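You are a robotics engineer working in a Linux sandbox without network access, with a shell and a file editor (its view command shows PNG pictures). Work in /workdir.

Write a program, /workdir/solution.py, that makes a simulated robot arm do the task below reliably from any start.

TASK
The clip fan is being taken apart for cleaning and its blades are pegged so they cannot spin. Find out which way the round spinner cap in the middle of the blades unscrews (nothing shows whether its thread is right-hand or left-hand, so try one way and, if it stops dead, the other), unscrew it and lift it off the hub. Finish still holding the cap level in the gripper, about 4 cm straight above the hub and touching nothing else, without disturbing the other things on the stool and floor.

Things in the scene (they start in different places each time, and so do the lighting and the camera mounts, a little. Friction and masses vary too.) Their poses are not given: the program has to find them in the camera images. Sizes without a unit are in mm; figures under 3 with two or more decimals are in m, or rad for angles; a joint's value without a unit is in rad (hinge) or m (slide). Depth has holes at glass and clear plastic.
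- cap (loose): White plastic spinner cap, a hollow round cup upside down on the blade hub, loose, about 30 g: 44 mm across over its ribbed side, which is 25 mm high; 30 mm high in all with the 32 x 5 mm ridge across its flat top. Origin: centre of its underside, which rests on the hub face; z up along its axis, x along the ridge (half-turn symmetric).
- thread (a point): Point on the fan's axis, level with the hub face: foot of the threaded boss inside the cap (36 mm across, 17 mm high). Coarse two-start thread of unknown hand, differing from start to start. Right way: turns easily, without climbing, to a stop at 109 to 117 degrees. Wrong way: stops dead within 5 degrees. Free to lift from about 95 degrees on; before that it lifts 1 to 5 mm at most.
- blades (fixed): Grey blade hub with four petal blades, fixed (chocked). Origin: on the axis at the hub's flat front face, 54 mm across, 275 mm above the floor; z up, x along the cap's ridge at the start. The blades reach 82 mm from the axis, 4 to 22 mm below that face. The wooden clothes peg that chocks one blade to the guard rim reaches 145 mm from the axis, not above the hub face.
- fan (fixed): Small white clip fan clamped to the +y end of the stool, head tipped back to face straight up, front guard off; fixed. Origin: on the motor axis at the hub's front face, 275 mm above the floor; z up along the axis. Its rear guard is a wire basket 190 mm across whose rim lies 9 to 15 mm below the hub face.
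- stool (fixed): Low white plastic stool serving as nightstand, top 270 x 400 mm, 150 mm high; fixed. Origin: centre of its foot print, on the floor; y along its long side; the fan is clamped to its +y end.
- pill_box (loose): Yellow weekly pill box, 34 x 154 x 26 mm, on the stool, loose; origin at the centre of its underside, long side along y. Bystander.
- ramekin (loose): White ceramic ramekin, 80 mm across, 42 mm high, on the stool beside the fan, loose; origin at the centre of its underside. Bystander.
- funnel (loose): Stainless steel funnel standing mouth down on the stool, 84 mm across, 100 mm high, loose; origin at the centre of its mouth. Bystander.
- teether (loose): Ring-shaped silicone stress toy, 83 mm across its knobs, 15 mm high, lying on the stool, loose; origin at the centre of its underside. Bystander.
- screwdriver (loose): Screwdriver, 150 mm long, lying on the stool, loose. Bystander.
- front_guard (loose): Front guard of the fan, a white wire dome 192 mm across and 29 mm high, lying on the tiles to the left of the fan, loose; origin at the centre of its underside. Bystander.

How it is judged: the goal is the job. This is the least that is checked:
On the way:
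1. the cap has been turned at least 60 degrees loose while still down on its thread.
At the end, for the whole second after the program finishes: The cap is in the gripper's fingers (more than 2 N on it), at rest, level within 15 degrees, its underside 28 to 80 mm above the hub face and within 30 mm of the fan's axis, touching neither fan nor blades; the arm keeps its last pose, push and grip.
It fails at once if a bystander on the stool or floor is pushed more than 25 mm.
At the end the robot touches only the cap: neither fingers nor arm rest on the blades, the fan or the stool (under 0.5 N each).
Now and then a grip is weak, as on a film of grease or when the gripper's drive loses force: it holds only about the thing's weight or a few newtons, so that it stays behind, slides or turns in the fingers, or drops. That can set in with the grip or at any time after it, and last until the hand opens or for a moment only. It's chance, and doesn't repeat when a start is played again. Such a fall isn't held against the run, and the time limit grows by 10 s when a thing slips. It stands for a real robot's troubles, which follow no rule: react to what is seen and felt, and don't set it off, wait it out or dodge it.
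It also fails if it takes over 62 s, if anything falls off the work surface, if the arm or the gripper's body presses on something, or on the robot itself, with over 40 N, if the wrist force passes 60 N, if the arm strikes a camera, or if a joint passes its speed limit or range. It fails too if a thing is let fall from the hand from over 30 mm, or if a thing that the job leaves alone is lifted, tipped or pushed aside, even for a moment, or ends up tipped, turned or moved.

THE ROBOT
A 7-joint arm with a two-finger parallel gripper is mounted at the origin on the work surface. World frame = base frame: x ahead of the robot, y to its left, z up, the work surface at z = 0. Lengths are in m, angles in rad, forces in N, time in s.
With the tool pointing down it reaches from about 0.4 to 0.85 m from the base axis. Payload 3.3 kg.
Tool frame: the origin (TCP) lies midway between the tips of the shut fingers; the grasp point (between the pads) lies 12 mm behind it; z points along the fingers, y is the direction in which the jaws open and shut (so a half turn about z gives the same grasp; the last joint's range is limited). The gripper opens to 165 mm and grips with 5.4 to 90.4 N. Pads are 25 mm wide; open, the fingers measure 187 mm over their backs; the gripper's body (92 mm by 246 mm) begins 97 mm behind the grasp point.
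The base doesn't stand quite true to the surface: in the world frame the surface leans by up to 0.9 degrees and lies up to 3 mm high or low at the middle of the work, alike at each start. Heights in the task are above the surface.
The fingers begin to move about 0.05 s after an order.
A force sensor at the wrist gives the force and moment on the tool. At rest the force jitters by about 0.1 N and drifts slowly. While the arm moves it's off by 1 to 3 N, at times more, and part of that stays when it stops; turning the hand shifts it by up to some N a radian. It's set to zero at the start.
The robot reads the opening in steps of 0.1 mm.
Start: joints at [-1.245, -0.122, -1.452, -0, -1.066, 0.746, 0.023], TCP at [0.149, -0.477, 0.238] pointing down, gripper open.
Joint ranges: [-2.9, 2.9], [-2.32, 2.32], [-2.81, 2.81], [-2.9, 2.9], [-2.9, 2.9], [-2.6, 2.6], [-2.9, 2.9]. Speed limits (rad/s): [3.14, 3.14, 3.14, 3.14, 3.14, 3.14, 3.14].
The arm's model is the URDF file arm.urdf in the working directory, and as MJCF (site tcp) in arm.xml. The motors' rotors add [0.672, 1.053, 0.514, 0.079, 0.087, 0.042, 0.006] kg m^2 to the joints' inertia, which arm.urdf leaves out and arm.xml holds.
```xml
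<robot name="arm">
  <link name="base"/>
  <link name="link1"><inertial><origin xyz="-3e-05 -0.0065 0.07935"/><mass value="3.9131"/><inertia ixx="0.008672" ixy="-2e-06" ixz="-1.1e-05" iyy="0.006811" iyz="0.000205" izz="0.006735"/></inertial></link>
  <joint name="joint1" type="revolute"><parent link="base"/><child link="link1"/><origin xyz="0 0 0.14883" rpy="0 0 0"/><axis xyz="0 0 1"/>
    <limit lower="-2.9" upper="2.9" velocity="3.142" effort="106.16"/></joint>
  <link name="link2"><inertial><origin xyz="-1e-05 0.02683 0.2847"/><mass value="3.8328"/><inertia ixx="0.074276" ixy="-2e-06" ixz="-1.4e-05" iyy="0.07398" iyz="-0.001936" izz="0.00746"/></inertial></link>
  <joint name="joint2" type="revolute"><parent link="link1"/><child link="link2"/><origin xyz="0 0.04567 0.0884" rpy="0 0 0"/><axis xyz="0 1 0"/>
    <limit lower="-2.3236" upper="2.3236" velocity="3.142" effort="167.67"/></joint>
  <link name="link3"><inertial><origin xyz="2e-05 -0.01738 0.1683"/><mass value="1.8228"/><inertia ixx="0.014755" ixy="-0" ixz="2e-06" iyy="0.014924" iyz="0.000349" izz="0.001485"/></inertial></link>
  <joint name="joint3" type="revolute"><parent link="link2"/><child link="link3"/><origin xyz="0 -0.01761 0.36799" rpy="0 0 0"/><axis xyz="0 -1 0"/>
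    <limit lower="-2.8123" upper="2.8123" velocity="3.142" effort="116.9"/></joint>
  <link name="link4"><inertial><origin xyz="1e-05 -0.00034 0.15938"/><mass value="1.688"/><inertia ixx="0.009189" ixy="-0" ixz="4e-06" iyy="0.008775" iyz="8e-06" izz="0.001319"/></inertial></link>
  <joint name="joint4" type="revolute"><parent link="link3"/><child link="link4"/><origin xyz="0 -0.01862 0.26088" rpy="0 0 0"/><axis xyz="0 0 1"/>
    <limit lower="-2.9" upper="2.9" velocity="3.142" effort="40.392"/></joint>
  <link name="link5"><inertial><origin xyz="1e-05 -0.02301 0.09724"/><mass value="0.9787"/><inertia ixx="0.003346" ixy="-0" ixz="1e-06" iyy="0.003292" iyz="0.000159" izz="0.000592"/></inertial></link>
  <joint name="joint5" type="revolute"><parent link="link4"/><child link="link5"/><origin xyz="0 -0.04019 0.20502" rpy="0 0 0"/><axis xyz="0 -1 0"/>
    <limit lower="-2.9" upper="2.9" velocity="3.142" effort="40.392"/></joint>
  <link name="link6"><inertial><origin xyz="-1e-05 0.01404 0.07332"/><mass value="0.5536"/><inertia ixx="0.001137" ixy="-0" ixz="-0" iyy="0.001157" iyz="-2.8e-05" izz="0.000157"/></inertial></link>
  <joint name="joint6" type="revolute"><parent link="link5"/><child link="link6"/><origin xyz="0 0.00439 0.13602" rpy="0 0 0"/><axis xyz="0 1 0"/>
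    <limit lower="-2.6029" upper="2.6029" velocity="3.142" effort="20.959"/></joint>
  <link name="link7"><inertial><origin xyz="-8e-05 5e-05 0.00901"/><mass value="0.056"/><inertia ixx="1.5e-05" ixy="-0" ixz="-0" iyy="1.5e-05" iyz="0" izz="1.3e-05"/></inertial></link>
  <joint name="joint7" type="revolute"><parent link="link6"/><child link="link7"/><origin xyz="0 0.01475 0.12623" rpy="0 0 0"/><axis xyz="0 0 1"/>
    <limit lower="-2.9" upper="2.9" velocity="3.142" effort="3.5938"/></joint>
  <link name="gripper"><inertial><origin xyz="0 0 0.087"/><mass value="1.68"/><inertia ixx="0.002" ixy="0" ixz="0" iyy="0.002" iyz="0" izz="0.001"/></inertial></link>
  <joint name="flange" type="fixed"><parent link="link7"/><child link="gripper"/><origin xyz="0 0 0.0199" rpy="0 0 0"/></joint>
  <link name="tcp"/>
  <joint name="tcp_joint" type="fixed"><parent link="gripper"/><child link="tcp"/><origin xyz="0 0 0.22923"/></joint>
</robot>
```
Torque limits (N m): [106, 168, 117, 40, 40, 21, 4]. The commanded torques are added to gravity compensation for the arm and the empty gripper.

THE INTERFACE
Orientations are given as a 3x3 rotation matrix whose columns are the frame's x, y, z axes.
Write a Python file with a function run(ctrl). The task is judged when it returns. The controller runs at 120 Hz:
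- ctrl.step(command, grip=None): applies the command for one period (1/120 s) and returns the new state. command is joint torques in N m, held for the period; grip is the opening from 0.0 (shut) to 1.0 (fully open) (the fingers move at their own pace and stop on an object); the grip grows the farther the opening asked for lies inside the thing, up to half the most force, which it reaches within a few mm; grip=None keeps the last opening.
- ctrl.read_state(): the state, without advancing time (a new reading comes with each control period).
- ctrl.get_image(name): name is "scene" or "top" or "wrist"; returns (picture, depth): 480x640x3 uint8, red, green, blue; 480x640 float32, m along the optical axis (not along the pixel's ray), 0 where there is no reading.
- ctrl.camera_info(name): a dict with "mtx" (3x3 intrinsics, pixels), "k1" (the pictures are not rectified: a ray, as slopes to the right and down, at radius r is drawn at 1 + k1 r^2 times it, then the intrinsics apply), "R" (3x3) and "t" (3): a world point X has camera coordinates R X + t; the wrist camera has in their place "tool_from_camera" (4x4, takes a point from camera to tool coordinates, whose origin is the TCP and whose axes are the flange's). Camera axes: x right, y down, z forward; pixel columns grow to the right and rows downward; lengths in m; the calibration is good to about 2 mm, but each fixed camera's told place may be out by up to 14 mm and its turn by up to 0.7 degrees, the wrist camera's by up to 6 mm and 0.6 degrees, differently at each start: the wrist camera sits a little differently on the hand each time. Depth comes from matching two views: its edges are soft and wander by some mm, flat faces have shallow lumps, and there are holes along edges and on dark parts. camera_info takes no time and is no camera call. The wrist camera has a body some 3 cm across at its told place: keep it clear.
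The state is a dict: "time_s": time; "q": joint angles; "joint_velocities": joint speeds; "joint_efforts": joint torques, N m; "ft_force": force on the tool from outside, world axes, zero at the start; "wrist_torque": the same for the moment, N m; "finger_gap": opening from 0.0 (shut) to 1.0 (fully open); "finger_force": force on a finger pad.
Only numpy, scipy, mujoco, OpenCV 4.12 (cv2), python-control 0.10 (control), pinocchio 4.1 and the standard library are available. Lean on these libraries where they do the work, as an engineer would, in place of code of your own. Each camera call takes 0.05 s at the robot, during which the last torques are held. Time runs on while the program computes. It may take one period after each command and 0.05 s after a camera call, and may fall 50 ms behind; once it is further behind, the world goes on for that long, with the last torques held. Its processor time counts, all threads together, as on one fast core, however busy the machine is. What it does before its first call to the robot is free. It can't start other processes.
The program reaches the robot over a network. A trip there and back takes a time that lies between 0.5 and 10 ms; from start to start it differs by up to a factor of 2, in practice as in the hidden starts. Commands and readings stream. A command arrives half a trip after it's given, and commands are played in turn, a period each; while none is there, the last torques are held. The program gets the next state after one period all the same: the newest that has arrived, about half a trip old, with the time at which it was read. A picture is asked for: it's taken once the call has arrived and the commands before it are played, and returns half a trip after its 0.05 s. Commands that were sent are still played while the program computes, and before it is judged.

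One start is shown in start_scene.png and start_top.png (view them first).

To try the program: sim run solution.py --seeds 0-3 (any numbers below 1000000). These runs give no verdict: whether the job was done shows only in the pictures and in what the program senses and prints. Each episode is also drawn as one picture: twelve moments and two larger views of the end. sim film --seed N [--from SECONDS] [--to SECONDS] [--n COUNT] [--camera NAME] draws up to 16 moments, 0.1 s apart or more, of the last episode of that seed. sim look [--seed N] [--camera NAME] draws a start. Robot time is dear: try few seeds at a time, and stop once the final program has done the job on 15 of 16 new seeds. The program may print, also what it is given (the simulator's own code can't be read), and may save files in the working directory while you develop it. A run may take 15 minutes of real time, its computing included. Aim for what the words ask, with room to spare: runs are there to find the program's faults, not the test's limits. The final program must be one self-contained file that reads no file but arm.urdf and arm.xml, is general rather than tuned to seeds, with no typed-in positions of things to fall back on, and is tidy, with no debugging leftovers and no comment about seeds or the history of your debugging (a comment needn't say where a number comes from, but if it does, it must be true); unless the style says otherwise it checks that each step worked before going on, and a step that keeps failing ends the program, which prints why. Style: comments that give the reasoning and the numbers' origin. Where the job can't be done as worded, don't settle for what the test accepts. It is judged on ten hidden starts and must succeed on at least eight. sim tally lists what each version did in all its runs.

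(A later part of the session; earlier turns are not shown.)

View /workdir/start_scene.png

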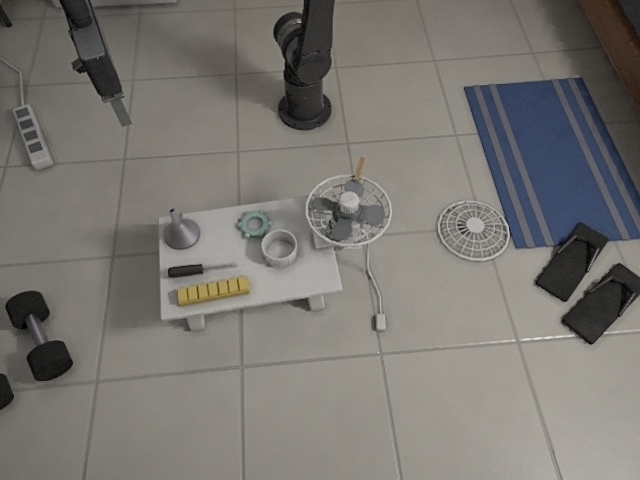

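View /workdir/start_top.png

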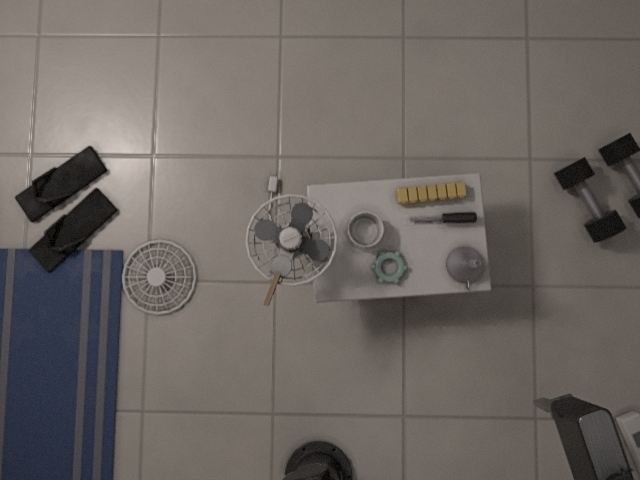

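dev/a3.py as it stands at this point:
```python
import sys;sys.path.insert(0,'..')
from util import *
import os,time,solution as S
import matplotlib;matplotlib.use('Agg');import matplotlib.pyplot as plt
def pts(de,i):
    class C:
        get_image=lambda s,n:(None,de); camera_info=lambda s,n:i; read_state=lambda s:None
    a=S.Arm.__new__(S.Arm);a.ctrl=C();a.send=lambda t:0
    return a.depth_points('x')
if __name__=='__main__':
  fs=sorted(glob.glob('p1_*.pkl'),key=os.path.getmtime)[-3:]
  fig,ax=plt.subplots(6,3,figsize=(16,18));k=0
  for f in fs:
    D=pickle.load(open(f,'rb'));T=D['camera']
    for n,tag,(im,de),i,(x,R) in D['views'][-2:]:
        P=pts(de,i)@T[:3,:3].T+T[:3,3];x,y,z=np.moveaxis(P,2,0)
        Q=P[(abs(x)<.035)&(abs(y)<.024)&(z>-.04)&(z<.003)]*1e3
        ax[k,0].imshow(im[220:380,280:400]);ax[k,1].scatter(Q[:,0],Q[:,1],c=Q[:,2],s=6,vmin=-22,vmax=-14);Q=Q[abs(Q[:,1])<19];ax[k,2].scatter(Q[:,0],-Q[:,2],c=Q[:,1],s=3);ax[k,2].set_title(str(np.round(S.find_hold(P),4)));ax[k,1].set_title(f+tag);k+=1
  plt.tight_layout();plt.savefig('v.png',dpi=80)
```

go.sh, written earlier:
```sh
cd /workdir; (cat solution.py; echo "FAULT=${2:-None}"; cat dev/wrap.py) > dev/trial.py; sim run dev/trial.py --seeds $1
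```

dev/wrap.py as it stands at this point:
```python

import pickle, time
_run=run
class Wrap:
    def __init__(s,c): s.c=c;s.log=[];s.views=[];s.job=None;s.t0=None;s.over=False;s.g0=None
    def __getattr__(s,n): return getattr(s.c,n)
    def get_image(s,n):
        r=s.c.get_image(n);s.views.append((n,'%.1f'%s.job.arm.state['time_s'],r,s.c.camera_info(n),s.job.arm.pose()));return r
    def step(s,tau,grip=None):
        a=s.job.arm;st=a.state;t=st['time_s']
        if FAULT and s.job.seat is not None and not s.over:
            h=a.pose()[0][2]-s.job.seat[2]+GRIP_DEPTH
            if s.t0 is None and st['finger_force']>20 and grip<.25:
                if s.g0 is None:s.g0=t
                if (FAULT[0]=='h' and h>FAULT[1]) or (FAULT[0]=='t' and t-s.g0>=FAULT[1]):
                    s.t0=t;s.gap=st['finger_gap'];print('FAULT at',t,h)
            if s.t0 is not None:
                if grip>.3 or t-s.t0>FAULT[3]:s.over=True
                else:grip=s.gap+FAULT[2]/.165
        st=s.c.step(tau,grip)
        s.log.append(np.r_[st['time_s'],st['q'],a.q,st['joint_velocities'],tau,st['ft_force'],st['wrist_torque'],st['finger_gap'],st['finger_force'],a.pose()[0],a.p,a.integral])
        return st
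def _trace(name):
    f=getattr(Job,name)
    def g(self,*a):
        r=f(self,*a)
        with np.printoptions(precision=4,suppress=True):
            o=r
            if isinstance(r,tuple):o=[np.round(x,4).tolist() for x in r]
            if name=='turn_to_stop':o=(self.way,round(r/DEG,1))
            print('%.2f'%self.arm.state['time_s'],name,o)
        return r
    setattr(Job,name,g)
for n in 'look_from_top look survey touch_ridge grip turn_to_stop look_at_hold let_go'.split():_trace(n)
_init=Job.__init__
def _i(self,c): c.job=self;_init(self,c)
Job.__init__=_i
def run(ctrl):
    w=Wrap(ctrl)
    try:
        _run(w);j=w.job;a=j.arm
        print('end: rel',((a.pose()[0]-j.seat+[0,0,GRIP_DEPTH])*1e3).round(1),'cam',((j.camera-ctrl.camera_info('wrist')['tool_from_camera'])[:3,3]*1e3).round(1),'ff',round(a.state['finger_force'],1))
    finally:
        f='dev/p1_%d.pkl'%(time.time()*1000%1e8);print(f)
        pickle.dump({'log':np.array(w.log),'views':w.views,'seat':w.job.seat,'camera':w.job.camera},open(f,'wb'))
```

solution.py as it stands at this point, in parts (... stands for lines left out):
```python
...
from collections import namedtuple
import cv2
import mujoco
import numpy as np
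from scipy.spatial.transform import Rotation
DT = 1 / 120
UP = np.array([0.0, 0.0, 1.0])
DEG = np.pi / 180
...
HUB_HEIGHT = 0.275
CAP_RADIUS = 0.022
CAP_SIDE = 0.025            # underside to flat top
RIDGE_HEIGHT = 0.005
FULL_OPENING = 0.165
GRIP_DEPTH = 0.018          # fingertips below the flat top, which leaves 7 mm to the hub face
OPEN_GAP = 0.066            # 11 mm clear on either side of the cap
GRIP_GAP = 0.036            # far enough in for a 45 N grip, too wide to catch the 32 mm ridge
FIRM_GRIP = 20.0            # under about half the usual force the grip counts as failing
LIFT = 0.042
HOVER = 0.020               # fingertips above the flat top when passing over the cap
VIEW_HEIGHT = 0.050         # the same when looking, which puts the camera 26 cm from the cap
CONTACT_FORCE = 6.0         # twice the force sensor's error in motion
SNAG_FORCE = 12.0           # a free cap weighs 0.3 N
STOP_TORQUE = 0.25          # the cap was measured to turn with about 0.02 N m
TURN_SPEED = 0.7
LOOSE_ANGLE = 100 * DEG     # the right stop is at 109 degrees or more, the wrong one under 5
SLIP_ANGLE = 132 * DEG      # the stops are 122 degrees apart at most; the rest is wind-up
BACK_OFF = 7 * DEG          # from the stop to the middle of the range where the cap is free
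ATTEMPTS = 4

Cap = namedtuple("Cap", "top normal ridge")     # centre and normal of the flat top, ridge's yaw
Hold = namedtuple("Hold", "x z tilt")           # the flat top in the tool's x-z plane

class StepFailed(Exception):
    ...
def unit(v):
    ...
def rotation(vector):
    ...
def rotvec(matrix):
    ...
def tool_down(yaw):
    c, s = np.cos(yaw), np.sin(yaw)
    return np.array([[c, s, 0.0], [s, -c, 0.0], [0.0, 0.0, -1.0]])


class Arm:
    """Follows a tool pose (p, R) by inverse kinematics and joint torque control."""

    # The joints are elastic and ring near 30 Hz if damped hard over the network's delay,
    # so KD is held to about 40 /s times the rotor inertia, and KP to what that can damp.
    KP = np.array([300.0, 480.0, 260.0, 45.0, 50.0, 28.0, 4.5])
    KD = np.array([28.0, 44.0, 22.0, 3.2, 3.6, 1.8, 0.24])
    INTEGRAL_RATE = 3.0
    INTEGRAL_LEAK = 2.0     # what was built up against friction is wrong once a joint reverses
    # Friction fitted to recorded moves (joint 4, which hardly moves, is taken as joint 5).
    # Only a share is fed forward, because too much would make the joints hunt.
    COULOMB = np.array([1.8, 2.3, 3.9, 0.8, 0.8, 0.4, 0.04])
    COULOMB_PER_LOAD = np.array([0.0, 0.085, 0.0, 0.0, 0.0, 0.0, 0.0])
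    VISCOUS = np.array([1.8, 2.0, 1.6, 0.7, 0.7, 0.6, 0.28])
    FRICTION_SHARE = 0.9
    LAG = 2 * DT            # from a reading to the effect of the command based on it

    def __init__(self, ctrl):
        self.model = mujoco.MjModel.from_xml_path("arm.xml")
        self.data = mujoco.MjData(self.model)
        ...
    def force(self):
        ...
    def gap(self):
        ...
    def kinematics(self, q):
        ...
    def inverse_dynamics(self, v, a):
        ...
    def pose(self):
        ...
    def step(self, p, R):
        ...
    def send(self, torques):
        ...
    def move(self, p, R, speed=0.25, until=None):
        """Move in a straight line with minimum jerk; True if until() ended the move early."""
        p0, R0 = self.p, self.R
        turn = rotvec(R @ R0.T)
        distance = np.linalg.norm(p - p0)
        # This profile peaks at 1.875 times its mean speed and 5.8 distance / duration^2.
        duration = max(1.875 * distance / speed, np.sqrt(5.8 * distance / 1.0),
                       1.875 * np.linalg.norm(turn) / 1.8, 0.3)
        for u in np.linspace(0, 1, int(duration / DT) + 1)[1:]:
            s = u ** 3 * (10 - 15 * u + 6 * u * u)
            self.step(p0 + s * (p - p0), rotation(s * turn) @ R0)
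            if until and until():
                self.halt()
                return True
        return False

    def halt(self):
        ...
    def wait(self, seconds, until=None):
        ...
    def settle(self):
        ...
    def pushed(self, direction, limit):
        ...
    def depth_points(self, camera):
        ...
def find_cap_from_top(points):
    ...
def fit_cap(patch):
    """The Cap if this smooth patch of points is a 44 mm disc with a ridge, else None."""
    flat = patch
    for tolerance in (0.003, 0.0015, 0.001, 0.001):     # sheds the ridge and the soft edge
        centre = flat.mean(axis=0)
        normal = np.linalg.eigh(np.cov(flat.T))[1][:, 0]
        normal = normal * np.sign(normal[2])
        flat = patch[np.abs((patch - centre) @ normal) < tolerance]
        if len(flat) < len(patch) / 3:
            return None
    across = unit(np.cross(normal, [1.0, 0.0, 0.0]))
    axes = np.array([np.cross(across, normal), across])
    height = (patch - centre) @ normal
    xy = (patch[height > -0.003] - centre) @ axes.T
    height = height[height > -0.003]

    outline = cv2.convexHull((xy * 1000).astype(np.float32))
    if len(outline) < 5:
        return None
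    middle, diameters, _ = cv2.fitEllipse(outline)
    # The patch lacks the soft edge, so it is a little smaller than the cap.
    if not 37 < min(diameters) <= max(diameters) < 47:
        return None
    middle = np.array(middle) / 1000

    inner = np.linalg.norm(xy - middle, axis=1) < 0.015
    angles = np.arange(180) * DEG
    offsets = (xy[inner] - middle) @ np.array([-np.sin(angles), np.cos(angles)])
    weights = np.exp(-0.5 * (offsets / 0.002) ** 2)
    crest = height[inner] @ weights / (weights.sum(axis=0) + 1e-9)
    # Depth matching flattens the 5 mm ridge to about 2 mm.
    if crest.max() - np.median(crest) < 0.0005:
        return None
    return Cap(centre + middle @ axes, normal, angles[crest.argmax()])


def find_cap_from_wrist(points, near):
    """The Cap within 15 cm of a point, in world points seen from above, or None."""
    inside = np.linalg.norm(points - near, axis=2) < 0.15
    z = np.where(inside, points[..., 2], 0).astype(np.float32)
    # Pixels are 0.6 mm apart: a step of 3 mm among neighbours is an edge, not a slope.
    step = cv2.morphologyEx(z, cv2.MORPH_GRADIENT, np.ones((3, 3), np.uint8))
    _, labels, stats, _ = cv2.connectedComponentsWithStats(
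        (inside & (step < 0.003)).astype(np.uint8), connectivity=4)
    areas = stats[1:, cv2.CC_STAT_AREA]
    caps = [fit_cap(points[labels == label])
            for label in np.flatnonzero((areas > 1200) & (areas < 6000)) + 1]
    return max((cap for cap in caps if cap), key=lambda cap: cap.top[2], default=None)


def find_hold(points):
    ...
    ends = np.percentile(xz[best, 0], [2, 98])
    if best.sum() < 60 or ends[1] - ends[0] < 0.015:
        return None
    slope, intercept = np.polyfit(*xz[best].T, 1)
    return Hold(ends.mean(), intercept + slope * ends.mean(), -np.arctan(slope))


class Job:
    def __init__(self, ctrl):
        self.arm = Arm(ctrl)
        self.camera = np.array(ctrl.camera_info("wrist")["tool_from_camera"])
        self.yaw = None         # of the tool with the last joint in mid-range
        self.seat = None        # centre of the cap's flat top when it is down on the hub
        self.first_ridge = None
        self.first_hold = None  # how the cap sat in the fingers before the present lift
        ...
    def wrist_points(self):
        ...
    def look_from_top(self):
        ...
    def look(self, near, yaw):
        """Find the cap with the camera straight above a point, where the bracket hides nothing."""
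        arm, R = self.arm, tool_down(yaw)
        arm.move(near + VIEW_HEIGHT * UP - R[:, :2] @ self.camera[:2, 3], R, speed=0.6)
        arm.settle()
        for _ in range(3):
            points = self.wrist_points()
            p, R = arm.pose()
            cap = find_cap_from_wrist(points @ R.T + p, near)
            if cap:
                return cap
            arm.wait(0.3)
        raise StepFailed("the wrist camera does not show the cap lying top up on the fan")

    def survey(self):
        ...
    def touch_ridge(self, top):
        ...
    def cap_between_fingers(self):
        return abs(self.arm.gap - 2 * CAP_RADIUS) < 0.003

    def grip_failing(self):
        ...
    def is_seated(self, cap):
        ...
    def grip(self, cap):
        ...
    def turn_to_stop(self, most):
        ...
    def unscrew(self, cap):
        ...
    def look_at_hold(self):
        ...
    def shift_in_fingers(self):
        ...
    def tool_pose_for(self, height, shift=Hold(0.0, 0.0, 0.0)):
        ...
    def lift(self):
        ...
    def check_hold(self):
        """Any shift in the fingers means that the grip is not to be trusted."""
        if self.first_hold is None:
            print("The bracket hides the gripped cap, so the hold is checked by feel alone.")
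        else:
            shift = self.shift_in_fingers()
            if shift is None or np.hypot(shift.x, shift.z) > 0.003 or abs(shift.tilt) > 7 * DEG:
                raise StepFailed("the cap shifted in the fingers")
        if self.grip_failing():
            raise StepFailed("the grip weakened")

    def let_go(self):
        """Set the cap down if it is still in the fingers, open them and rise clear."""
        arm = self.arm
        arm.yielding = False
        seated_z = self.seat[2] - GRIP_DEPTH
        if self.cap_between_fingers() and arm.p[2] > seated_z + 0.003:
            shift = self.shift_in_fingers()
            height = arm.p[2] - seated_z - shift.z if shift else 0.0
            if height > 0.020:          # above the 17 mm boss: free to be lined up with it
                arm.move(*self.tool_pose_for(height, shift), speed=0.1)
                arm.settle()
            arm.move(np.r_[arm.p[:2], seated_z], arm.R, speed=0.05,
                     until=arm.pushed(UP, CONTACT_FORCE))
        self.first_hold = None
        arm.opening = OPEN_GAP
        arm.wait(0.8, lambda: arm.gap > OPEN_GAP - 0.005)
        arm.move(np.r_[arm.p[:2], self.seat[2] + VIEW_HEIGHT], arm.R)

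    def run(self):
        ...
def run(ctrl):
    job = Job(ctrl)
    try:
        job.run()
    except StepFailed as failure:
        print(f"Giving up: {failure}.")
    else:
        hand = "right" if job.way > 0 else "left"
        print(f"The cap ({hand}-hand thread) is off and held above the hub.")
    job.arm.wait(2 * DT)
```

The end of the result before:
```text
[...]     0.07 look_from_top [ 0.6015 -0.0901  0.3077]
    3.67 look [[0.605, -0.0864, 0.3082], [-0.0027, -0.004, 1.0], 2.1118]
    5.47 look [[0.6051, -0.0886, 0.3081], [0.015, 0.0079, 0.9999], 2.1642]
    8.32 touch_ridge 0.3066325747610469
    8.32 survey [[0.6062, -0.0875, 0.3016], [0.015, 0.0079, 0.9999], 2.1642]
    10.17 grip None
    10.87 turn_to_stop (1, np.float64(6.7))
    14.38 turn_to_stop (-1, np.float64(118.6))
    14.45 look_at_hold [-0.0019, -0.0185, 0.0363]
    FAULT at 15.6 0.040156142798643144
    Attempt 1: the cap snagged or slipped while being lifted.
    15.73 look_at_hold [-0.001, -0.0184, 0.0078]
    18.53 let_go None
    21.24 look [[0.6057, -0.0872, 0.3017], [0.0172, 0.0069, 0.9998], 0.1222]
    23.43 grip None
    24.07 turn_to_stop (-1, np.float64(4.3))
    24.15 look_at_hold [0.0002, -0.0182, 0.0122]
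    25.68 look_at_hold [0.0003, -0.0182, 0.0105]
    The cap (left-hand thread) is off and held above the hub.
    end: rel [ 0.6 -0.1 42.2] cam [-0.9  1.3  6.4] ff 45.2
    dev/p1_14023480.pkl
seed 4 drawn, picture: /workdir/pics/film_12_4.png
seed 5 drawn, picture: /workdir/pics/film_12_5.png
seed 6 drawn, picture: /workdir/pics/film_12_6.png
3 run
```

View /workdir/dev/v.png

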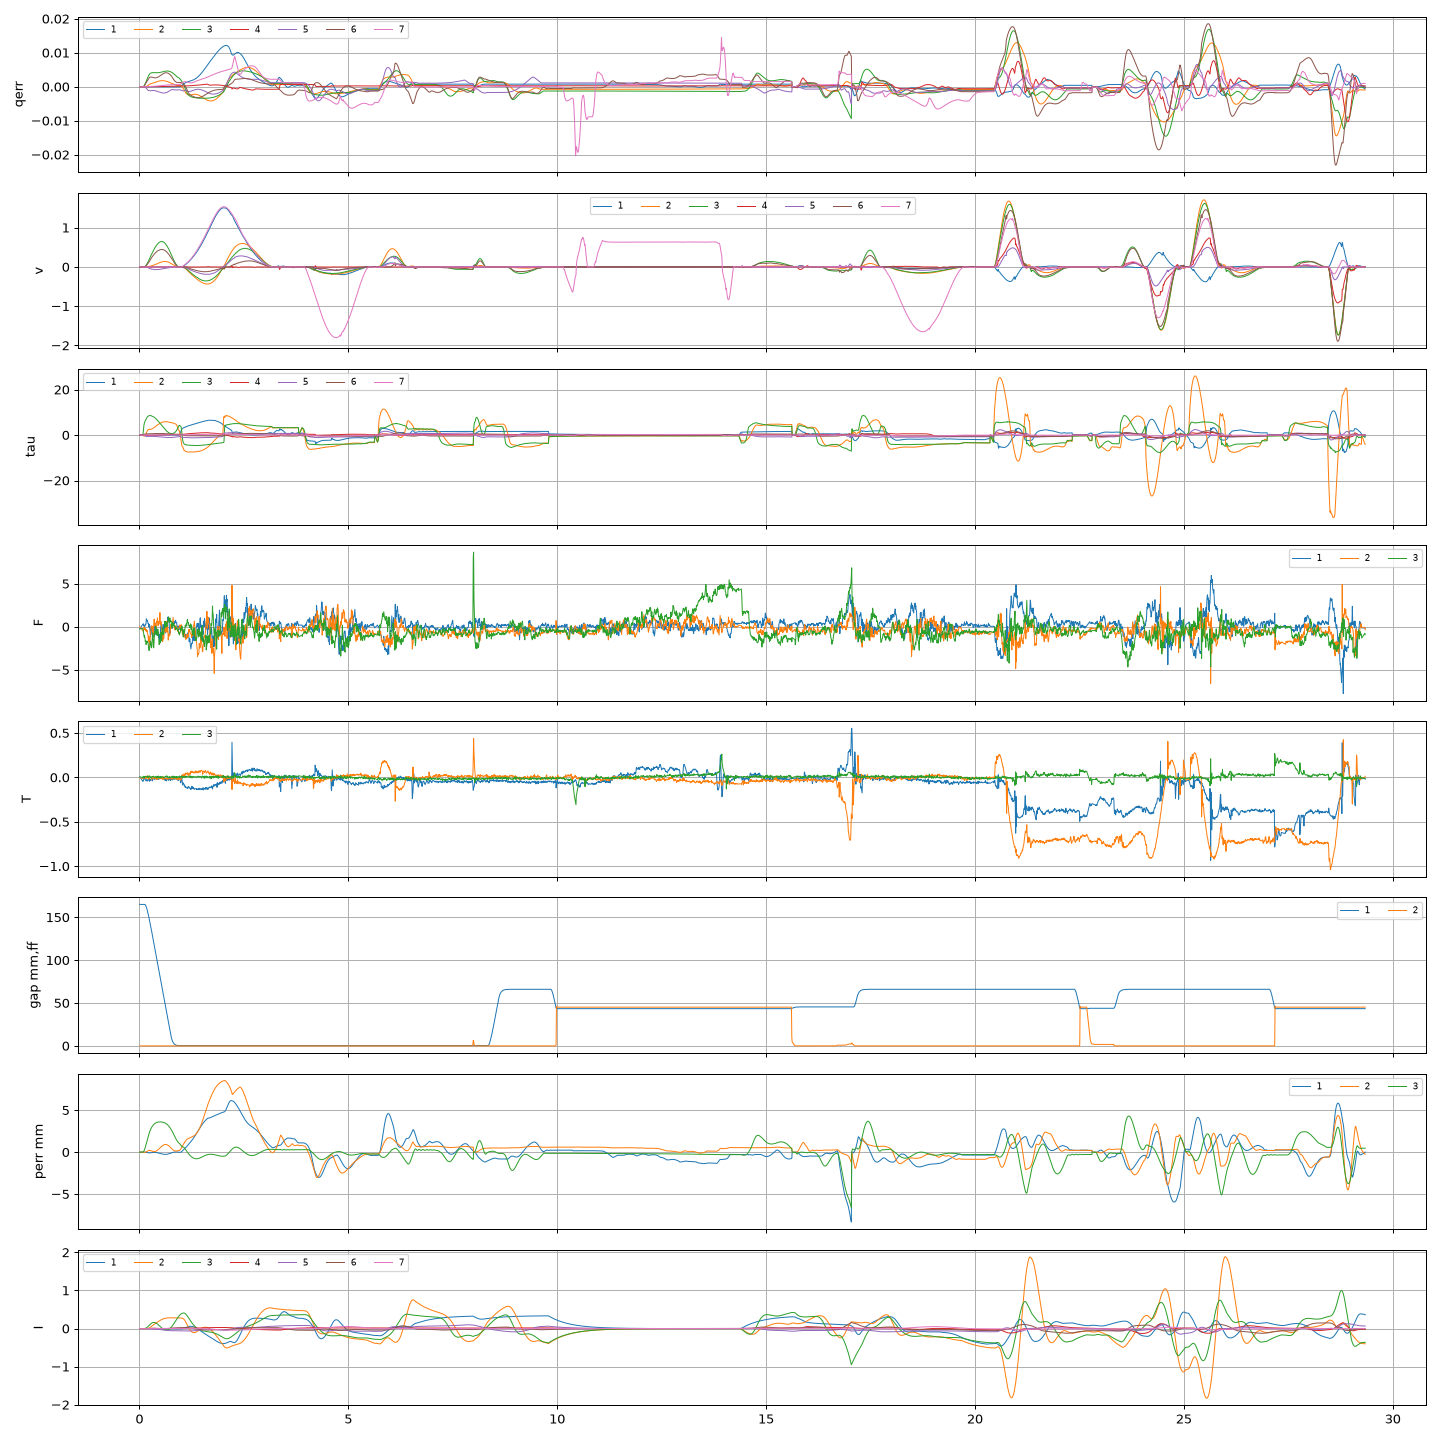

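```bash
cd /workdir; sim film --seed 5 --from 15.4 --to 30 --n 16 --camera wrist
```

View /workdir/pics/film_12_5.png

```text
picture: /workdir/pics/part_0_5.png
```

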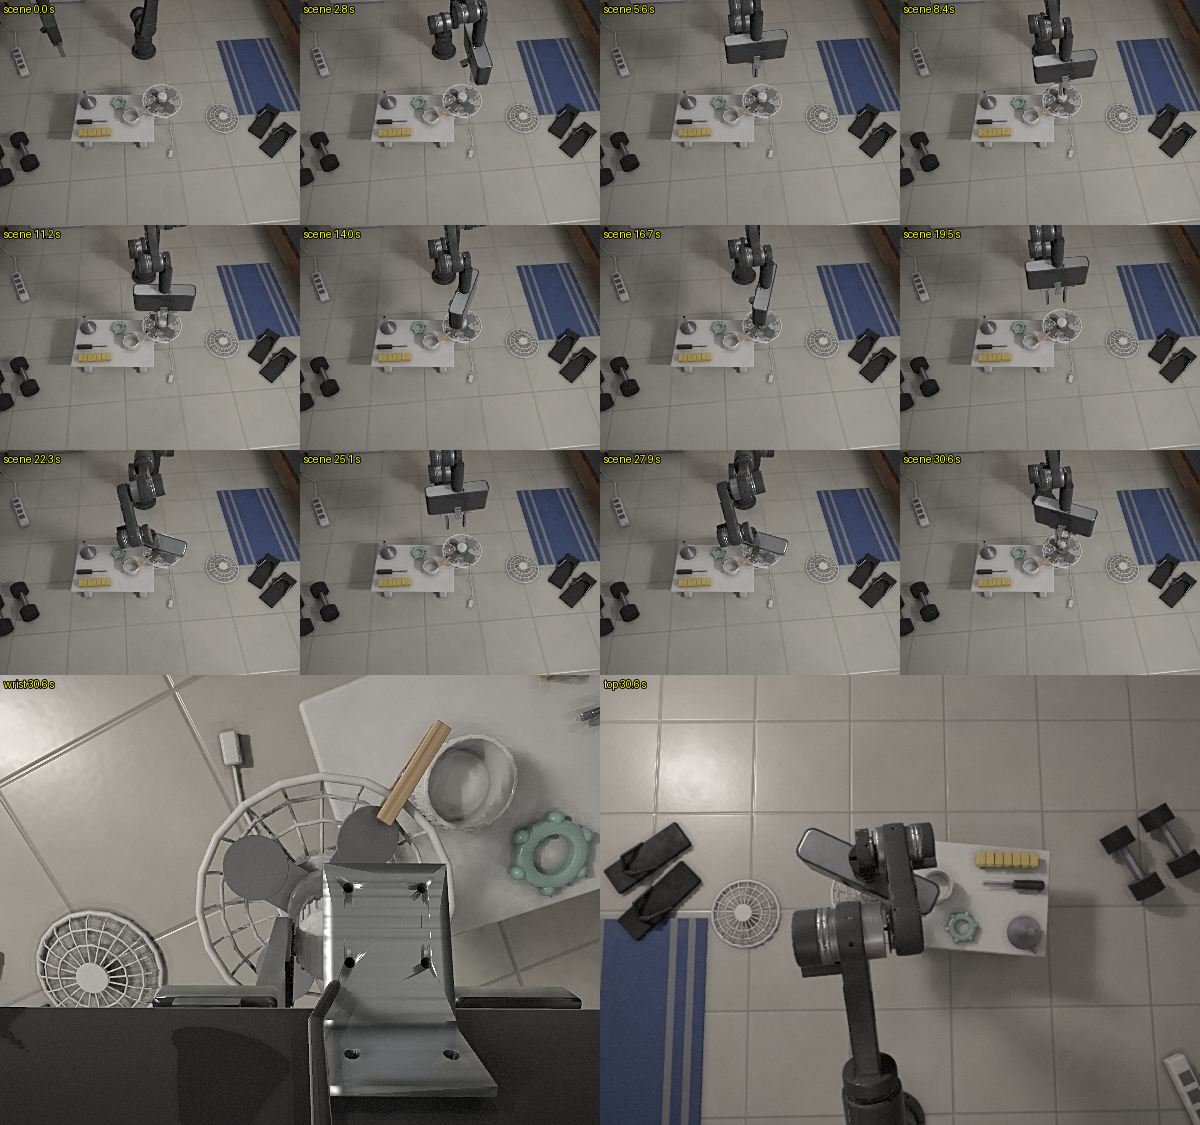

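View /workdir/pics/part_0_5.png

```bash
cd /workdir/dev; python - <<'E'
import pickle,numpy as np
L=pickle.load(open('p1_14073779.pkl','rb'))['log']
for a,b in((15.5,15.9),(22.45,23.5)):
  for r in L[(L[:,0]>a)&(L[:,0]<b)][::4]:print(round(r[0],3),round(r[35]*165,1),round(r[36],3))
print(L[L[:,0]<7,36].max(), L[(L[:,0]>18)&(L[:,0]<22),36].max())
E
```

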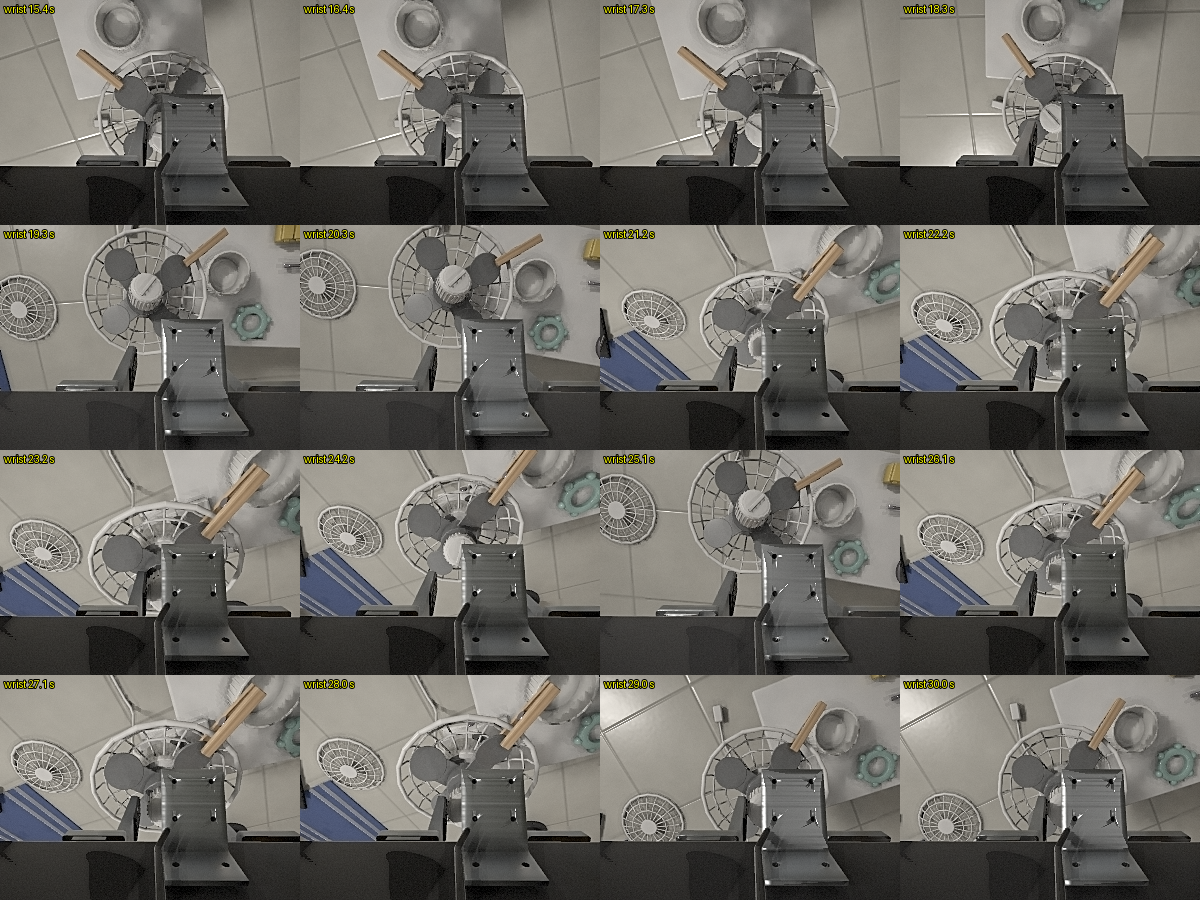

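```text
15.508 43.4 45.19
15.542 43.4 45.191
15.575 43.4 45.191
15.608 43.4 45.19
15.7 45.2 0.0
15.733 45.3 0.0
15.767 45.3 0.0
15.8 45.5 0.0
15.833 45.5 0.0
15.867 45.5 0.0
22.458 55.3 0.0
22.492 47.6 0.0
22.525 43.4 45.287
22.558 43.4 45.199
22.592 43.4 45.198
22.625 43.4 45.198
22.658 43.4 45.198
22.758 43.9 7.999
22.792 43.9 2.772
22.883 43.9 1.697
22.917 43.9 1.685
22.95 43.9 1.682
22.983 43.9 1.682
23.017 43.9 1.682
23.05 43.9 1.681
23.083 43.9 1.681
23.117 43.9 1.681
23.15 43.9 1.681
23.183 43.9 1.681
23.217 43.9 1.682
23.25 43.9 1.681
23.283 43.9 1.681
23.317 43.9 1.682
23.35 45.8 0.0
23.383 51.3 0.0
23.417 58.1 0.0
23.45 62.0 0.0
23.483 64.0 0.0
0.0 0.0
```

```bash
cd /workdir; python - <<'E'
s=open('solution.py').read()
def rep(a,b):
    global s
    assert s.count(a)==1,a
    s=s.replace(a,b)
rep("""        distance = np.linalg.norm(p - p0)
        # This profile peaks at 1.875 times its mean speed and 5.8 distance / duration^2.
        duration = max(1.875 * distance / speed, np.sqrt(5.8 * distance / 1.0),
                       1.875 * np.linalg.norm(turn) / 1.8, 0.3)
""","""        distance = np.linalg.norm(p - p0)
        tilt = np.linalg.norm(R[:, 2] - R0[:, 2])
        # This profile peaks at 1.875 times its mean speed and at 5.8 distance / duration^2.
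        duration = max(1.875 * distance / speed, 1.875 * np.linalg.norm(turn) / self.TURN_RATE,
                       1.875 * tilt / self.TILT_RATE, np.sqrt(5.8 * distance / self.ACCELERATION), 0.3)
""")
rep("""effect of the command based on it
""","""effect of the command based on it
    ACCELERATION = 1.0
    TURN_RATE = 1.8         # the joints' limit is 3.14
    TILT_RATE = 0.8         # tilting swings the whole arm, at about twice this rate
""")
rep("""        return abs(self.arm.gap - 2 * CAP_RADIUS) < 0.003
""","""        return abs(self.arm.gap - 2 * CAP_RADIUS) < 0.003 and self.arm.state["finger_force"] > 0.05
""")
rep("""            shift = self.shift_in_fingers()
            if shift is None or np.hypot(shift.x, shift.z) > 0.003 or abs(shift.tilt) > 7 * DEG:
""","""            shift = self.shift_in_fingers()
            if shift is None or is_slip(shift):
""")
rep("""class Job:
""",'''def is_slip(shift):
    """Whether a change of the Hold is well beyond its scatter of about 1 mm and 2 degrees."""
    return np.hypot(shift.x, shift.z) > 0.003 or abs(shift.tilt) > 7 * DEG


class Job:
''')
rep("""            height = arm.p[2] - seated_z - shift.z if shift else 0.0
            if height > 0.020:          # above the 17 mm boss: free to be lined up with it
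                arm.move(*self.tool_pose_for(height, shift), speed=0.1)
                arm.settle()
            arm.move(np.r_[arm.p[:2], seated_z], arm.R, speed=0.05,
                     until=arm.pushed(UP, CONTACT_FORCE))
""","""            if shift and is_slip(shift):
                height = arm.p[2] - seated_z - shift.z
                if height > 0.020:      # above the 17 mm boss: free to be lined up with it
                    arm.move(*self.tool_pose_for(height, shift), speed=0.1)
                    arm.settle()
            landed = arm.pushed(UP, CONTACT_FORCE)
            arm.move(np.r_[arm.p[:2], seated_z], arm.R, speed=0.07,
                     until=lambda: landed() or not self.cap_between_fingers())
""")
open('solution.py','w').write(s)
s=open('dev/wrap.py').read()
s=s.replace("        return st\ndef _trace","""        return s.spoof(st)
    def spoof(s,st):
        if FAULT and len(FAULT)>4 and s.t0 is not None and (not s.over or st['time_s']-s.t0<FAULT[3]+.3<9) and .255<st['finger_gap']<.28: st=dict(st,finger_force=45.)
        return st
    def read_state(s): return s.spoof(s.c.read_state())
def _trace""")
open('dev/wrap.py','w').write(s)
E
F='grep -v -e look_from_top -e touch_ridge -e drawn'
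bash dev/go.sh 7-10 "('h',0.040,0.004,0.25)" | $F;  bash dev/go.sh 11-13 "('t',0.0,0.0004,99,1)" | $F
```

```text
seed 7: ran (23.94 s)
  peaks (forces smoothed over 0.04 s; joint_speed as a share of its limit): {'wrist_N': 6.41, 'joint_speed': 0.63}
  printed:
    3.93 look [[0.5887, 0.0706, 0.3031], [0.0013, 0.0029, 1.0], 1.6581]
    5.74 look [[0.5862, 0.071, 0.3032], [0.0171, 0.0134, 0.9998], 1.6057]
    8.14 survey [[0.5873, 0.0695, 0.2998], [0.0171, 0.0134, 0.9998], 1.6057]
    9.98 grip None
    13.50 turn_to_stop (1, np.float64(119.3))
    13.57 look_at_hold [-0.002, -0.0184, 0.0436]
    FAULT at 14.7167 0.04013874246210912
    Attempt 1: the cap snagged or slipped while being lifted.
    14.86 look_at_hold [-0.0012, -0.0171, 0.0024]
    15.42 let_go None
    17.63 look [[0.5873, 0.0698, 0.2998], [0.016, 0.0137, 0.9998], 0.4712]
    19.82 grip None
    20.51 turn_to_stop (1, np.float64(5.8))
    20.58 look_at_hold [-0.0014, -0.0182, 0.008]
    22.62 look_at_hold [-0.0011, -0.0181, 0.0096]
    The cap (right-hand thread) is off and held above the hub.
    end: rel [ 0.7 -0.4 42.2] cam [-0.9 -1.5  3.4] ff 45.2
    dev/p1_14193093.pkl
seed 8: ran (23.85 s)
  peaks (forces smoothed over 0.04 s; joint_speed as a share of its limit): {'wrist_N': 6.85, 'joint_speed': 0.63}
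  printed:
    3.95 look [[0.5401, 0.0975, 0.3036], [0.0132, -0.003, 0.9999], 1.7104]
    5.77 look [[0.5373, 0.0964, 0.3036], [0.008, 0.019, 0.9998], 1.7104]
    8.11 survey [[0.5392, 0.0956, 0.2996], [0.008, 0.019, 0.9998], 1.7104]
    9.95 grip None
    13.46 turn_to_stop (1, np.float64(119.2))
    13.53 look_at_hold [-0.0013, -0.0179, 0.0129]
    FAULT at 14.675 0.04008125637462627
    Attempt 1: the cap snagged or slipped while being lifted.
    14.82 look_at_hold [-0.0021, -0.0165, 0.0474]
    15.38 let_go None
    17.59 look [[0.5392, 0.0952, 0.2996], [0.012, 0.0183, 0.9998], 0.576]
    19.77 grip None
    20.42 turn_to_stop (1, np.float64(3.9))
    20.49 look_at_hold [-0.0024, -0.0175, 0.0521]
    22.52 look_at_hold [-0.0025, -0.0176, 0.0531]
    The cap (right-hand thread) is off and held above the hub.
    end: rel [ 0.7 -0.3 42.2] cam [-1.8 -1.1  3.9] ff 45.2
    dev/p1_14191860.pkl
seed 9: ran (34.38 s)
  peaks (forces smoothed over 0.04 s; joint_speed as a share of its limit): {'wrist_N': 6.34, 'joint_speed': 0.64}
  printed:
    3.61 look [[0.5721, -0.1015, 0.3064], [0.0015, 0.0211, 0.9998], 0.5411]
    5.42 look [[0.575, -0.1041, 0.3063], [-0.0021, 0.0135, 0.9999], 0.5411]
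    8.20 survey [[0.5749, -0.1014, 0.3018], [-0.0021, 0.0135, 0.9999], 0.5411]
    10.04 grip None
    Attempt 1: the grip slipped or weakened while turning the cap.
    14.25 let_go None
    17.30 look [[0.5747, -0.1015, 0.3018], [0.004, 0.0123, 0.9999], 0.5934]
    19.50 grip None
    20.12 turn_to_stop (1, np.float64(2.6))
    23.62 turn_to_stop (-1, np.float64(118.1))
    23.69 look_at_hold [-0.0001, -0.0175, 0.0055]
    FAULT at 24.8417 0.04017197316493119
    Attempt 2: the cap snagged or slipped while being lifted.
    24.98 look_at_hold [0.0003, -0.0161, 0.0095]
    25.54 let_go None
    27.82 look [[0.5753, -0.1018, 0.3018], [0.0022, 0.01, 0.9999], 1.8675]
    30.07 grip None
    30.96 turn_to_stop (-1, np.float64(14.2))
    31.03 look_at_hold [-0.0007, -0.0175, 0.0006]
    33.06 look_at_hold [-0.0002, -0.0173, -0.0003]
    The cap (left-hand thread) is off and held above the hub.
    end: rel [ 0.5 -0.7 42.2] cam [0.6 2.7 4.5] ff 45.2
    dev/p1_14258656.pkl
seed 10: ran (23.02 s)
  peaks (forces smoothed over 0.04 s; joint_speed as a share of its limit): {'wrist_N': 5.68, 'joint_speed': 0.63}
  printed:
    3.65 look [[0.6392, -0.1237, 0.3015], [-0.0041, 0.0007, 1.0], 1.9548]
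    5.47 look [[0.6318, -0.1215, 0.3015], [0.0105, 0.0065, 0.9999], 2.0246]
    7.69 survey [[0.6344, -0.1263, 0.302], [0.0105, 0.0065, 0.9999], 2.0246]
    9.53 grip None
    13.05 turn_to_stop (1, np.float64(119.1))
    13.12 look_at_hold [-0.002, -0.0175, 0.0547]
    FAULT at 14.275 0.04013526240513075
    Attempt 1: the cap snagged or slipped while being lifted.
    14.42 look_at_hold [-0.0016, -0.0162, 0.0529]
    14.97 let_go None
    17.19 look [[0.6345, -0.126, 0.302], [0.0116, 0.0099, 0.9999], 0.7679]
    19.38 grip None
    20.08 turn_to_stop (1, np.float64(6.4))
    20.16 look_at_hold [-0.0022, -0.0172, 0.0527]
    21.70 look_at_hold [-0.0011, -0.0173, 0.0106]
    The cap (right-hand thread) is off and held above the hub.
    end: rel [-0.1 -0.4 42.1] cam [-3.5 -4.2 -0.5] ff 45.2
    dev/p1_14190381.pkl
4 run
seed 11: ran (22.17 s, 0.05 s of it while the program computed)
  peaks (forces smoothed over 0.04 s; joint_speed as a share of its limit): {'wrist_N': 4.92, 'joint_speed': 0.64}
  printed:
    3.62 look [[0.5561, -0.0373, 0.3024], [0.0113, 0.002, 0.9999], 2.9671]
    5.49 look [[0.5535, -0.0448, 0.3025], [0.0094, 0.0162, 0.9998], 2.9845]
    7.81 survey [[0.5585, -0.0423, 0.3006], [0.0094, 0.0162, 0.9998], 2.9845]
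    FAULT at 9.5 -0.00014337366044727198
    9.65 grip None
    Attempt 1: the grip slipped or weakened while turning the cap.
    13.86 let_go None
    16.42 look [[0.558, -0.042, 0.3005], [0.0158, 0.023, 0.9996], 1.9199]
    18.62 grip None
    19.23 turn_to_stop (1, np.float64(2.9))
    19.31 look_at_hold [-0.0008, -0.0177, 0.0075]
    20.84 look_at_hold [-0.0011, -0.0177, 0.0452]
    The cap (right-hand thread) is off and held above the hub.
    end: rel [ 0.5 -0.3 42.2] cam [-4.8  2.8  2. ] ff 45.2
    dev/p1_14308072.pkl
seed 12: ran (17.78 s)
  peaks (forces smoothed over 0.04 s; joint_speed as a share of its limit): {'wrist_N': 3.37, 'joint_speed': 0.64}
  printed:
    3.93 look [[0.5663, 0.0814, 0.306], [-0.0012, 0.0065, 1.0], 0.1222]
    5.75 look [[0.5663, 0.0836, 0.3061], [0.0162, 0.0073, 0.9998], 0.0698]
    8.27 survey [[0.5651, 0.0825, 0.2991], [0.0162, 0.0073, 0.9998], 0.0698]
    FAULT at 9.9583 -4.6479923256698835e-05
    10.11 grip None
    10.84 turn_to_stop (1, np.float64(7.7))
    14.35 turn_to_stop (-1, np.float64(118.6))
    14.43 look_at_hold [-0.0011, -0.018, 0.0006]
    16.46 look_at_hold [-0.0011, -0.0179, 0.0115]
    The cap (left-hand thread) is off and held above the hub.
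    end: rel [ 0.7 -0.6 42.2] cam [ 1.3 -0.9  7. ] ff 45.0
    dev/p1_14298046.pkl
seed 13: ran (18.42 s)
  peaks (forces smoothed over 0.04 s; joint_speed as a share of its limit): {'wrist_N': 3.94, 'joint_speed': 0.64}
  printed:
    4.01 look [[0.5861, 0.0584, 0.3055], [0.0136, 0.0171, 0.9998], 1.9024]
    5.83 look [[0.5905, 0.0555, 0.3055], [0.0012, 0.0178, 0.9998], 1.85]
    8.65 survey [[0.5897, 0.0592, 0.2999], [0.0012, 0.0178, 0.9998], 1.85]
    FAULT at 10.3417 -0.00012621925380309
    10.49 grip None
    11.30 turn_to_stop (1, np.float64(9.8))
    14.99 turn_to_stop (-1, np.float64(125.2))
    15.07 look_at_hold [0.001, -0.0178, -0.003]
    17.10 look_at_hold [0.0008, -0.0177, -0.0004]
    The cap (left-hand thread) is off and held above the hub.
    end: rel [ 0.7 -0.6 42.2] cam [0.4 3.7 5.6] ff 45.0
    dev/p1_14300429.pkl
3 run
```

```bash
cd /workdir; python - <<'E'
s=open('solution.py').read()
def rep(a,b):
    global s
    assert s.count(a)==1,a
    s=s.replace(a,b)
rep("SLIP_ANGLE = 132 * DEG      # the stops are 122 degrees apart at most; the rest is wind-up","SLIP_ANGLE = 138 * DEG      # the stops are 122 degrees apart at most; the rest is for wind-up")
rep("    job.arm.wait(2 * DT)\n","    job.arm.send(np.zeros(7))       # leave no push on the joints\n")
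open('solution.py','w').write(s)
E
F='grep -v -e look_from_top -e touch_ridge -e drawn -e survey'
bash dev/go.sh 14-16 "('h',0.025,0.002,0.05,1)" | $F;  bash dev/go.sh 17-18 "('h',0.03,0.00052,99)" | $F
cd dev; cat > a4.py <<'E'
from a3 import *
src=open('../solution.py').read().replace("    return Cap(centre +","    print('  n',len(patch),'flat %.2f'%(len(flat)/len(patch)),np.round(diameters,1),'crest %.2f'%(1e3*(crest.max()-np.median(crest))),'z %.4f'%centre[2])\n    return Cap(centre +")
G={};exec(src,G)
for f in sorted(glob.glob('p1_*.pkl'),key=os.path.getmtime):
    D=pickle.load(open(f,'rb'))
    if 'seat' not in D:continue
    T=D['camera'];print(f)
    for n,tag,(im,de),i,(x,R) in D['views']:
        if n=='wrist' and np.linalg.norm(x[:2]-D['seat'][:2])>.05:
            G['find_cap_from_wrist']((pts(de,i)@T[:3,:3].T+T[:3,3])@R.T+x,D['seat'])
E
python a4.py
```

```text
seed 14: ran (16.62 s, 0.05 s of it while the program computed)
  peaks (forces smoothed over 0.04 s; joint_speed as a share of its limit): {'wrist_N': 6.78, 'joint_speed': 0.65}
  printed:
    3.62 look [[0.558, -0.0795, 0.3053], [0.0024, 0.0096, 1.0], 0.5585]
    5.42 look [[0.5562, -0.0827, 0.3052], [0.0028, -0.0003, 1.0], 0.576]
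    9.71 grip None
    13.21 turn_to_stop (1, np.float64(118.7))
    13.28 look_at_hold [-0.0007, -0.018, 0.0119]
    FAULT at 14.0583 0.025113986863045206
    15.30 look_at_hold [-0.0006, -0.016, 0.0123]
    The cap (right-hand thread) is off and held above the hub.
    end: rel [ 0.4 -0.6 42.2] cam [-2.4  1.   3.7] ff 45.2
    dev/p1_14390820.pkl
seed 15: ran (17.54 s)
  peaks (forces smoothed over 0.04 s; joint_speed as a share of its limit): {'wrist_N': 5.82, 'joint_speed': 0.63}
  printed:
    4.01 look [[0.6329, 0.0423, 0.306], [-0.0051, -0.0034, 1.0], 1.9548]
    5.82 look [[0.6267, 0.0469, 0.3061], [0.0219, 0.0078, 0.9997], 2.0071]
    10.63 grip None
    14.13 turn_to_stop (1, np.float64(118.6))
    14.20 look_at_hold [-0.0015, -0.018, 0.0469]
    FAULT at 14.9833 0.02521732032281319
    16.23 look_at_hold [-0.0022, -0.0168, -0.0498]
    The cap (right-hand thread) is off and held above the hub.
    end: rel [ 0.6 -0.7 42.2] cam [-0.4 -5.5  6.1] ff 45.2
    dev/p1_14390927.pkl
seed 16: ran (17.05 s, 0.05 s of it while the program computed)
  peaks (forces smoothed over 0.04 s; joint_speed as a share of its limit): {'wrist_N': 4.25, 'joint_speed': 0.63}
  printed:
    3.65 look [[0.5901, -0.0586, 0.3069], [0.0007, -0.0048, 1.0], 1.1519]
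    5.52 look [[0.5857, -0.0609, 0.3069], [0.0117, 0.0123, 0.9999], 1.1519]
    9.89 grip None
    10.61 turn_to_stop (1, np.float64(7.2))
    14.12 turn_to_stop (-1, np.float64(118.3))
    14.19 look_at_hold [-0.0007, -0.0181, 0.0096]
    FAULT at 14.975 0.0252327375546114
    15.73 look_at_hold [-0.0019, -0.0163, 0.0472]
    The cap (left-hand thread) is off and held above the hub.
    end: rel [ 0.2 -0.5 42.2] cam [-3.4 -0.7  5.6] ff 45.2
    dev/p1_14387277.pkl
3 run
seed 17: ran (25.36 s)
  peaks (forces smoothed over 0.04 s; joint_speed as a share of its limit): {'wrist_N': 5.37, 'joint_speed': 0.64}
  printed:
    3.51 look [[0.5839, -0.1393, 0.3087], [0.0081, 0.0089, 0.9999], 0.5934]
    5.33 look [[0.5882, -0.1366, 0.3088], [0.0091, 0.0167, 0.9998], 0.5934]
    10.52 grip None
    14.01 turn_to_stop (1, np.float64(118.3))
    14.07 look_at_hold [-0.001, -0.0179, 0.0151]
    FAULT at 14.95 0.030072090045224858
    Attempt 1: the cap snagged or slipped while being lifted.
    15.09 look_at_hold [-0.0012, -0.0179, 0.0077]
    16.78 let_go None
    18.98 look [[0.5839, -0.1356, 0.3022], [0.0049, 0.0181, 0.9998], 2.5482]
    21.21 grip None
    21.93 turn_to_stop (1, np.float64(7.4))
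    22.01 look_at_hold [0.0001, -0.0177, 0.0067]
    24.04 look_at_hold [-0.0001, -0.015, 0.0073]
    The cap (right-hand thread) is off and held above the hub.
    end: rel [ 0.5 -0.5 42.2] cam [3.6 0.1 6.6] ff 45.2
    dev/p1_14451182.pkl
seed 18: ran (25.37 s)
  peaks (forces smoothed over 0.04 s; joint_speed as a share of its limit): {'wrist_N': 5.83, 'joint_speed': 0.63}
  printed:
    3.88 look [[0.6221, 0.014, 0.307], [0.0027, 0.0087, 1.0], 1.309]
    5.69 look [[0.6197, 0.0088, 0.3071], [0.0145, 0.0106, 0.9998], 1.309]
    10.57 grip None
    14.05 turn_to_stop (1, np.float64(118.1))
    14.12 look_at_hold [-0.0015, -0.0181, 0.0084]
    FAULT at 15.0 0.030177000638463885
    Attempt 1: the cap snagged or slipped while being lifted.
    15.15 look_at_hold [-0.0015, -0.018, 0.0086]
    16.85 let_go None
    19.04 look [[0.6231, 0.0104, 0.3004], [0.0089, 0.0119, 0.9999], 0.1047]
    21.23 grip None
    21.96 turn_to_stop (1, np.float64(7.4))
    22.02 look_at_hold [-0.0007, -0.0179, 0.0122]
    24.06 look_at_hold [-0.0004, -0.0179, 0.0058]
    The cap (right-hand thread) is off and held above the hub.
    end: rel [ 0.5 -0.6 42.3] cam [-3.8  1.3  6.7] ff 45.2
    dev/p1_14452111.pkl
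2 run
p1_13871966.pkl
  n 3187 flat 0.78 [39.3 40.2] crest 1.15 z 0.3021
  n 3295 flat 0.77 [39.1 40.2] crest 1.21 z 0.3020
p1_13875668.pkl
  n 3186 flat 0.77 [39.3 39.9] crest 1.25 z 0.3018
  n 3393 flat 0.77 [39.7 40.1] crest 1.35 z 0.3018
p1_13875729.pkl
  n 3558 flat 0.75 [38.8 39.8] crest 1.22 z 0.2995
  n 3269 flat 0.77 [39.1 39.9] crest 1.19 z 0.2997
p1_14020081.pkl
  n 3510 flat 0.78 [39.3 40.6] crest 1.25 z 0.3008
  n 3381 flat 0.78 [39.3 40.2] crest 1.24 z 0.3008
  n 3277 flat 0.77 [39.4 40.6] crest 1.25 z 0.3008
p1_14023480.pkl
  n 3310 flat 0.77 [39.1 40.2] crest 1.31 z 0.3017
  n 3375 flat 0.77 [39.3 40.3] crest 1.28 z 0.3016
  n 3599 flat 0.76 [39.7 40.7] crest 1.27 z 0.3017
p1_14073779.pkl
  n 3393 flat 0.77 [39.3 40.5] crest 1.23 z 0.3001
  n 3352 flat 0.78 [39.6 40.1] crest 1.23 z 0.3001
  n 3567 flat 0.65 [39. 40.] crest 1.21 z 0.3088
  n 3523 flat 0.68 [37.9 39.7] crest 1.09 z 0.3089
p1_14190381.pkl
  n 3422 flat 0.77 [39.5 40.4] crest 1.22 z 0.3020
  n 3320 flat 0.77 [39.7 40.1] crest 1.25 z 0.3020
  n 3381 flat 0.76 [39.3 40.5] crest 1.21 z 0.3020
p1_14191860.pkl
  n 3109 flat 0.79 [38.7 40. ] crest 1.19 z 0.2996
  n 3363 flat 0.76 [39.9 40.5] crest 1.16 z 0.2996
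  n 3518 flat 0.75 [39.9 40.5] crest 1.32 z 0.2996
p1_14193093.pkl
  n 3461 flat 0.79 [39.4 40.8] crest 1.28 z 0.2997
  n 3312 flat 0.78 [38.9 40.1] crest 1.18 z 0.2998
  n 3462 flat 0.77 [39.  40.7] crest 1.30 z 0.2997
p1_14258656.pkl
  n 3435 flat 0.78 [39.3 39.6] crest 1.19 z 0.3018
  n 3339 flat 0.77 [39.2 39.9] crest 1.23 z 0.3018
  n 3457 flat 0.78 [39.  40.2] crest 1.27 z 0.3018
  n 3468 flat 0.76 [39.2 40.5] crest 1.22 z 0.3018
p1_14298046.pkl
  n 3772 flat 0.76 [40.  40.9] crest 1.23 z 0.2990
  n 3396 flat 0.78 [39.7 39.9] crest 1.20 z 0.2991
p1_14300429.pkl
  n 3380 flat 0.75 [39.8 40.5] crest 1.21 z 0.2999
  n 3413 flat 0.78 [39.2 40.3] crest 1.11 z 0.2999
p1_14308072.pkl
  n 3287 flat 0.78 [38.7 40.3] crest 1.20 z 0.3005
  n 3327 flat 0.78 [38.8 40.1] crest 1.23 z 0.3005
  n 3404 flat 0.77 [39.5 40.1] crest 1.17 z 0.3005
p1_14387277.pkl
  n 3183 flat 0.78 [39.6 40.3] crest 1.17 z 0.3013
  n 3386 flat 0.76 [39.6 40.4] crest 1.14 z 0.3013
p1_14390820.pkl
  n 3376 flat 0.77 [39.2 40.1] crest 1.29 z 0.3016
  n 3263 flat 0.78 [39.2 39.9] crest 1.24 z 0.3016
p1_14390927.pkl
  n 3322 flat 0.77 [39.1 40.1] crest 1.26 z 0.2999
  n 3344 flat 0.77 [38.7 40.8] crest 1.14 z 0.3000
p1_14451182.pkl
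  n 3726 flat 0.74 [39.6 40.5] crest 1.27 z 0.3021
  n 3401 flat 0.77 [39.5 40.5] crest 1.21 z 0.3022
  n 3633 flat 0.77 [39.7 40.7] crest 1.28 z 0.3022
p1_14452111.pkl
  n 3859 flat 0.77 [39.3 40.5] crest 1.19 z 0.3003
  n 3326 flat 0.77 [39.3 40. ] crest 1.22 z 0.3004
  n 3594 flat 0.76 [39.9 40.1] crest 1.20 z 0.3004
```

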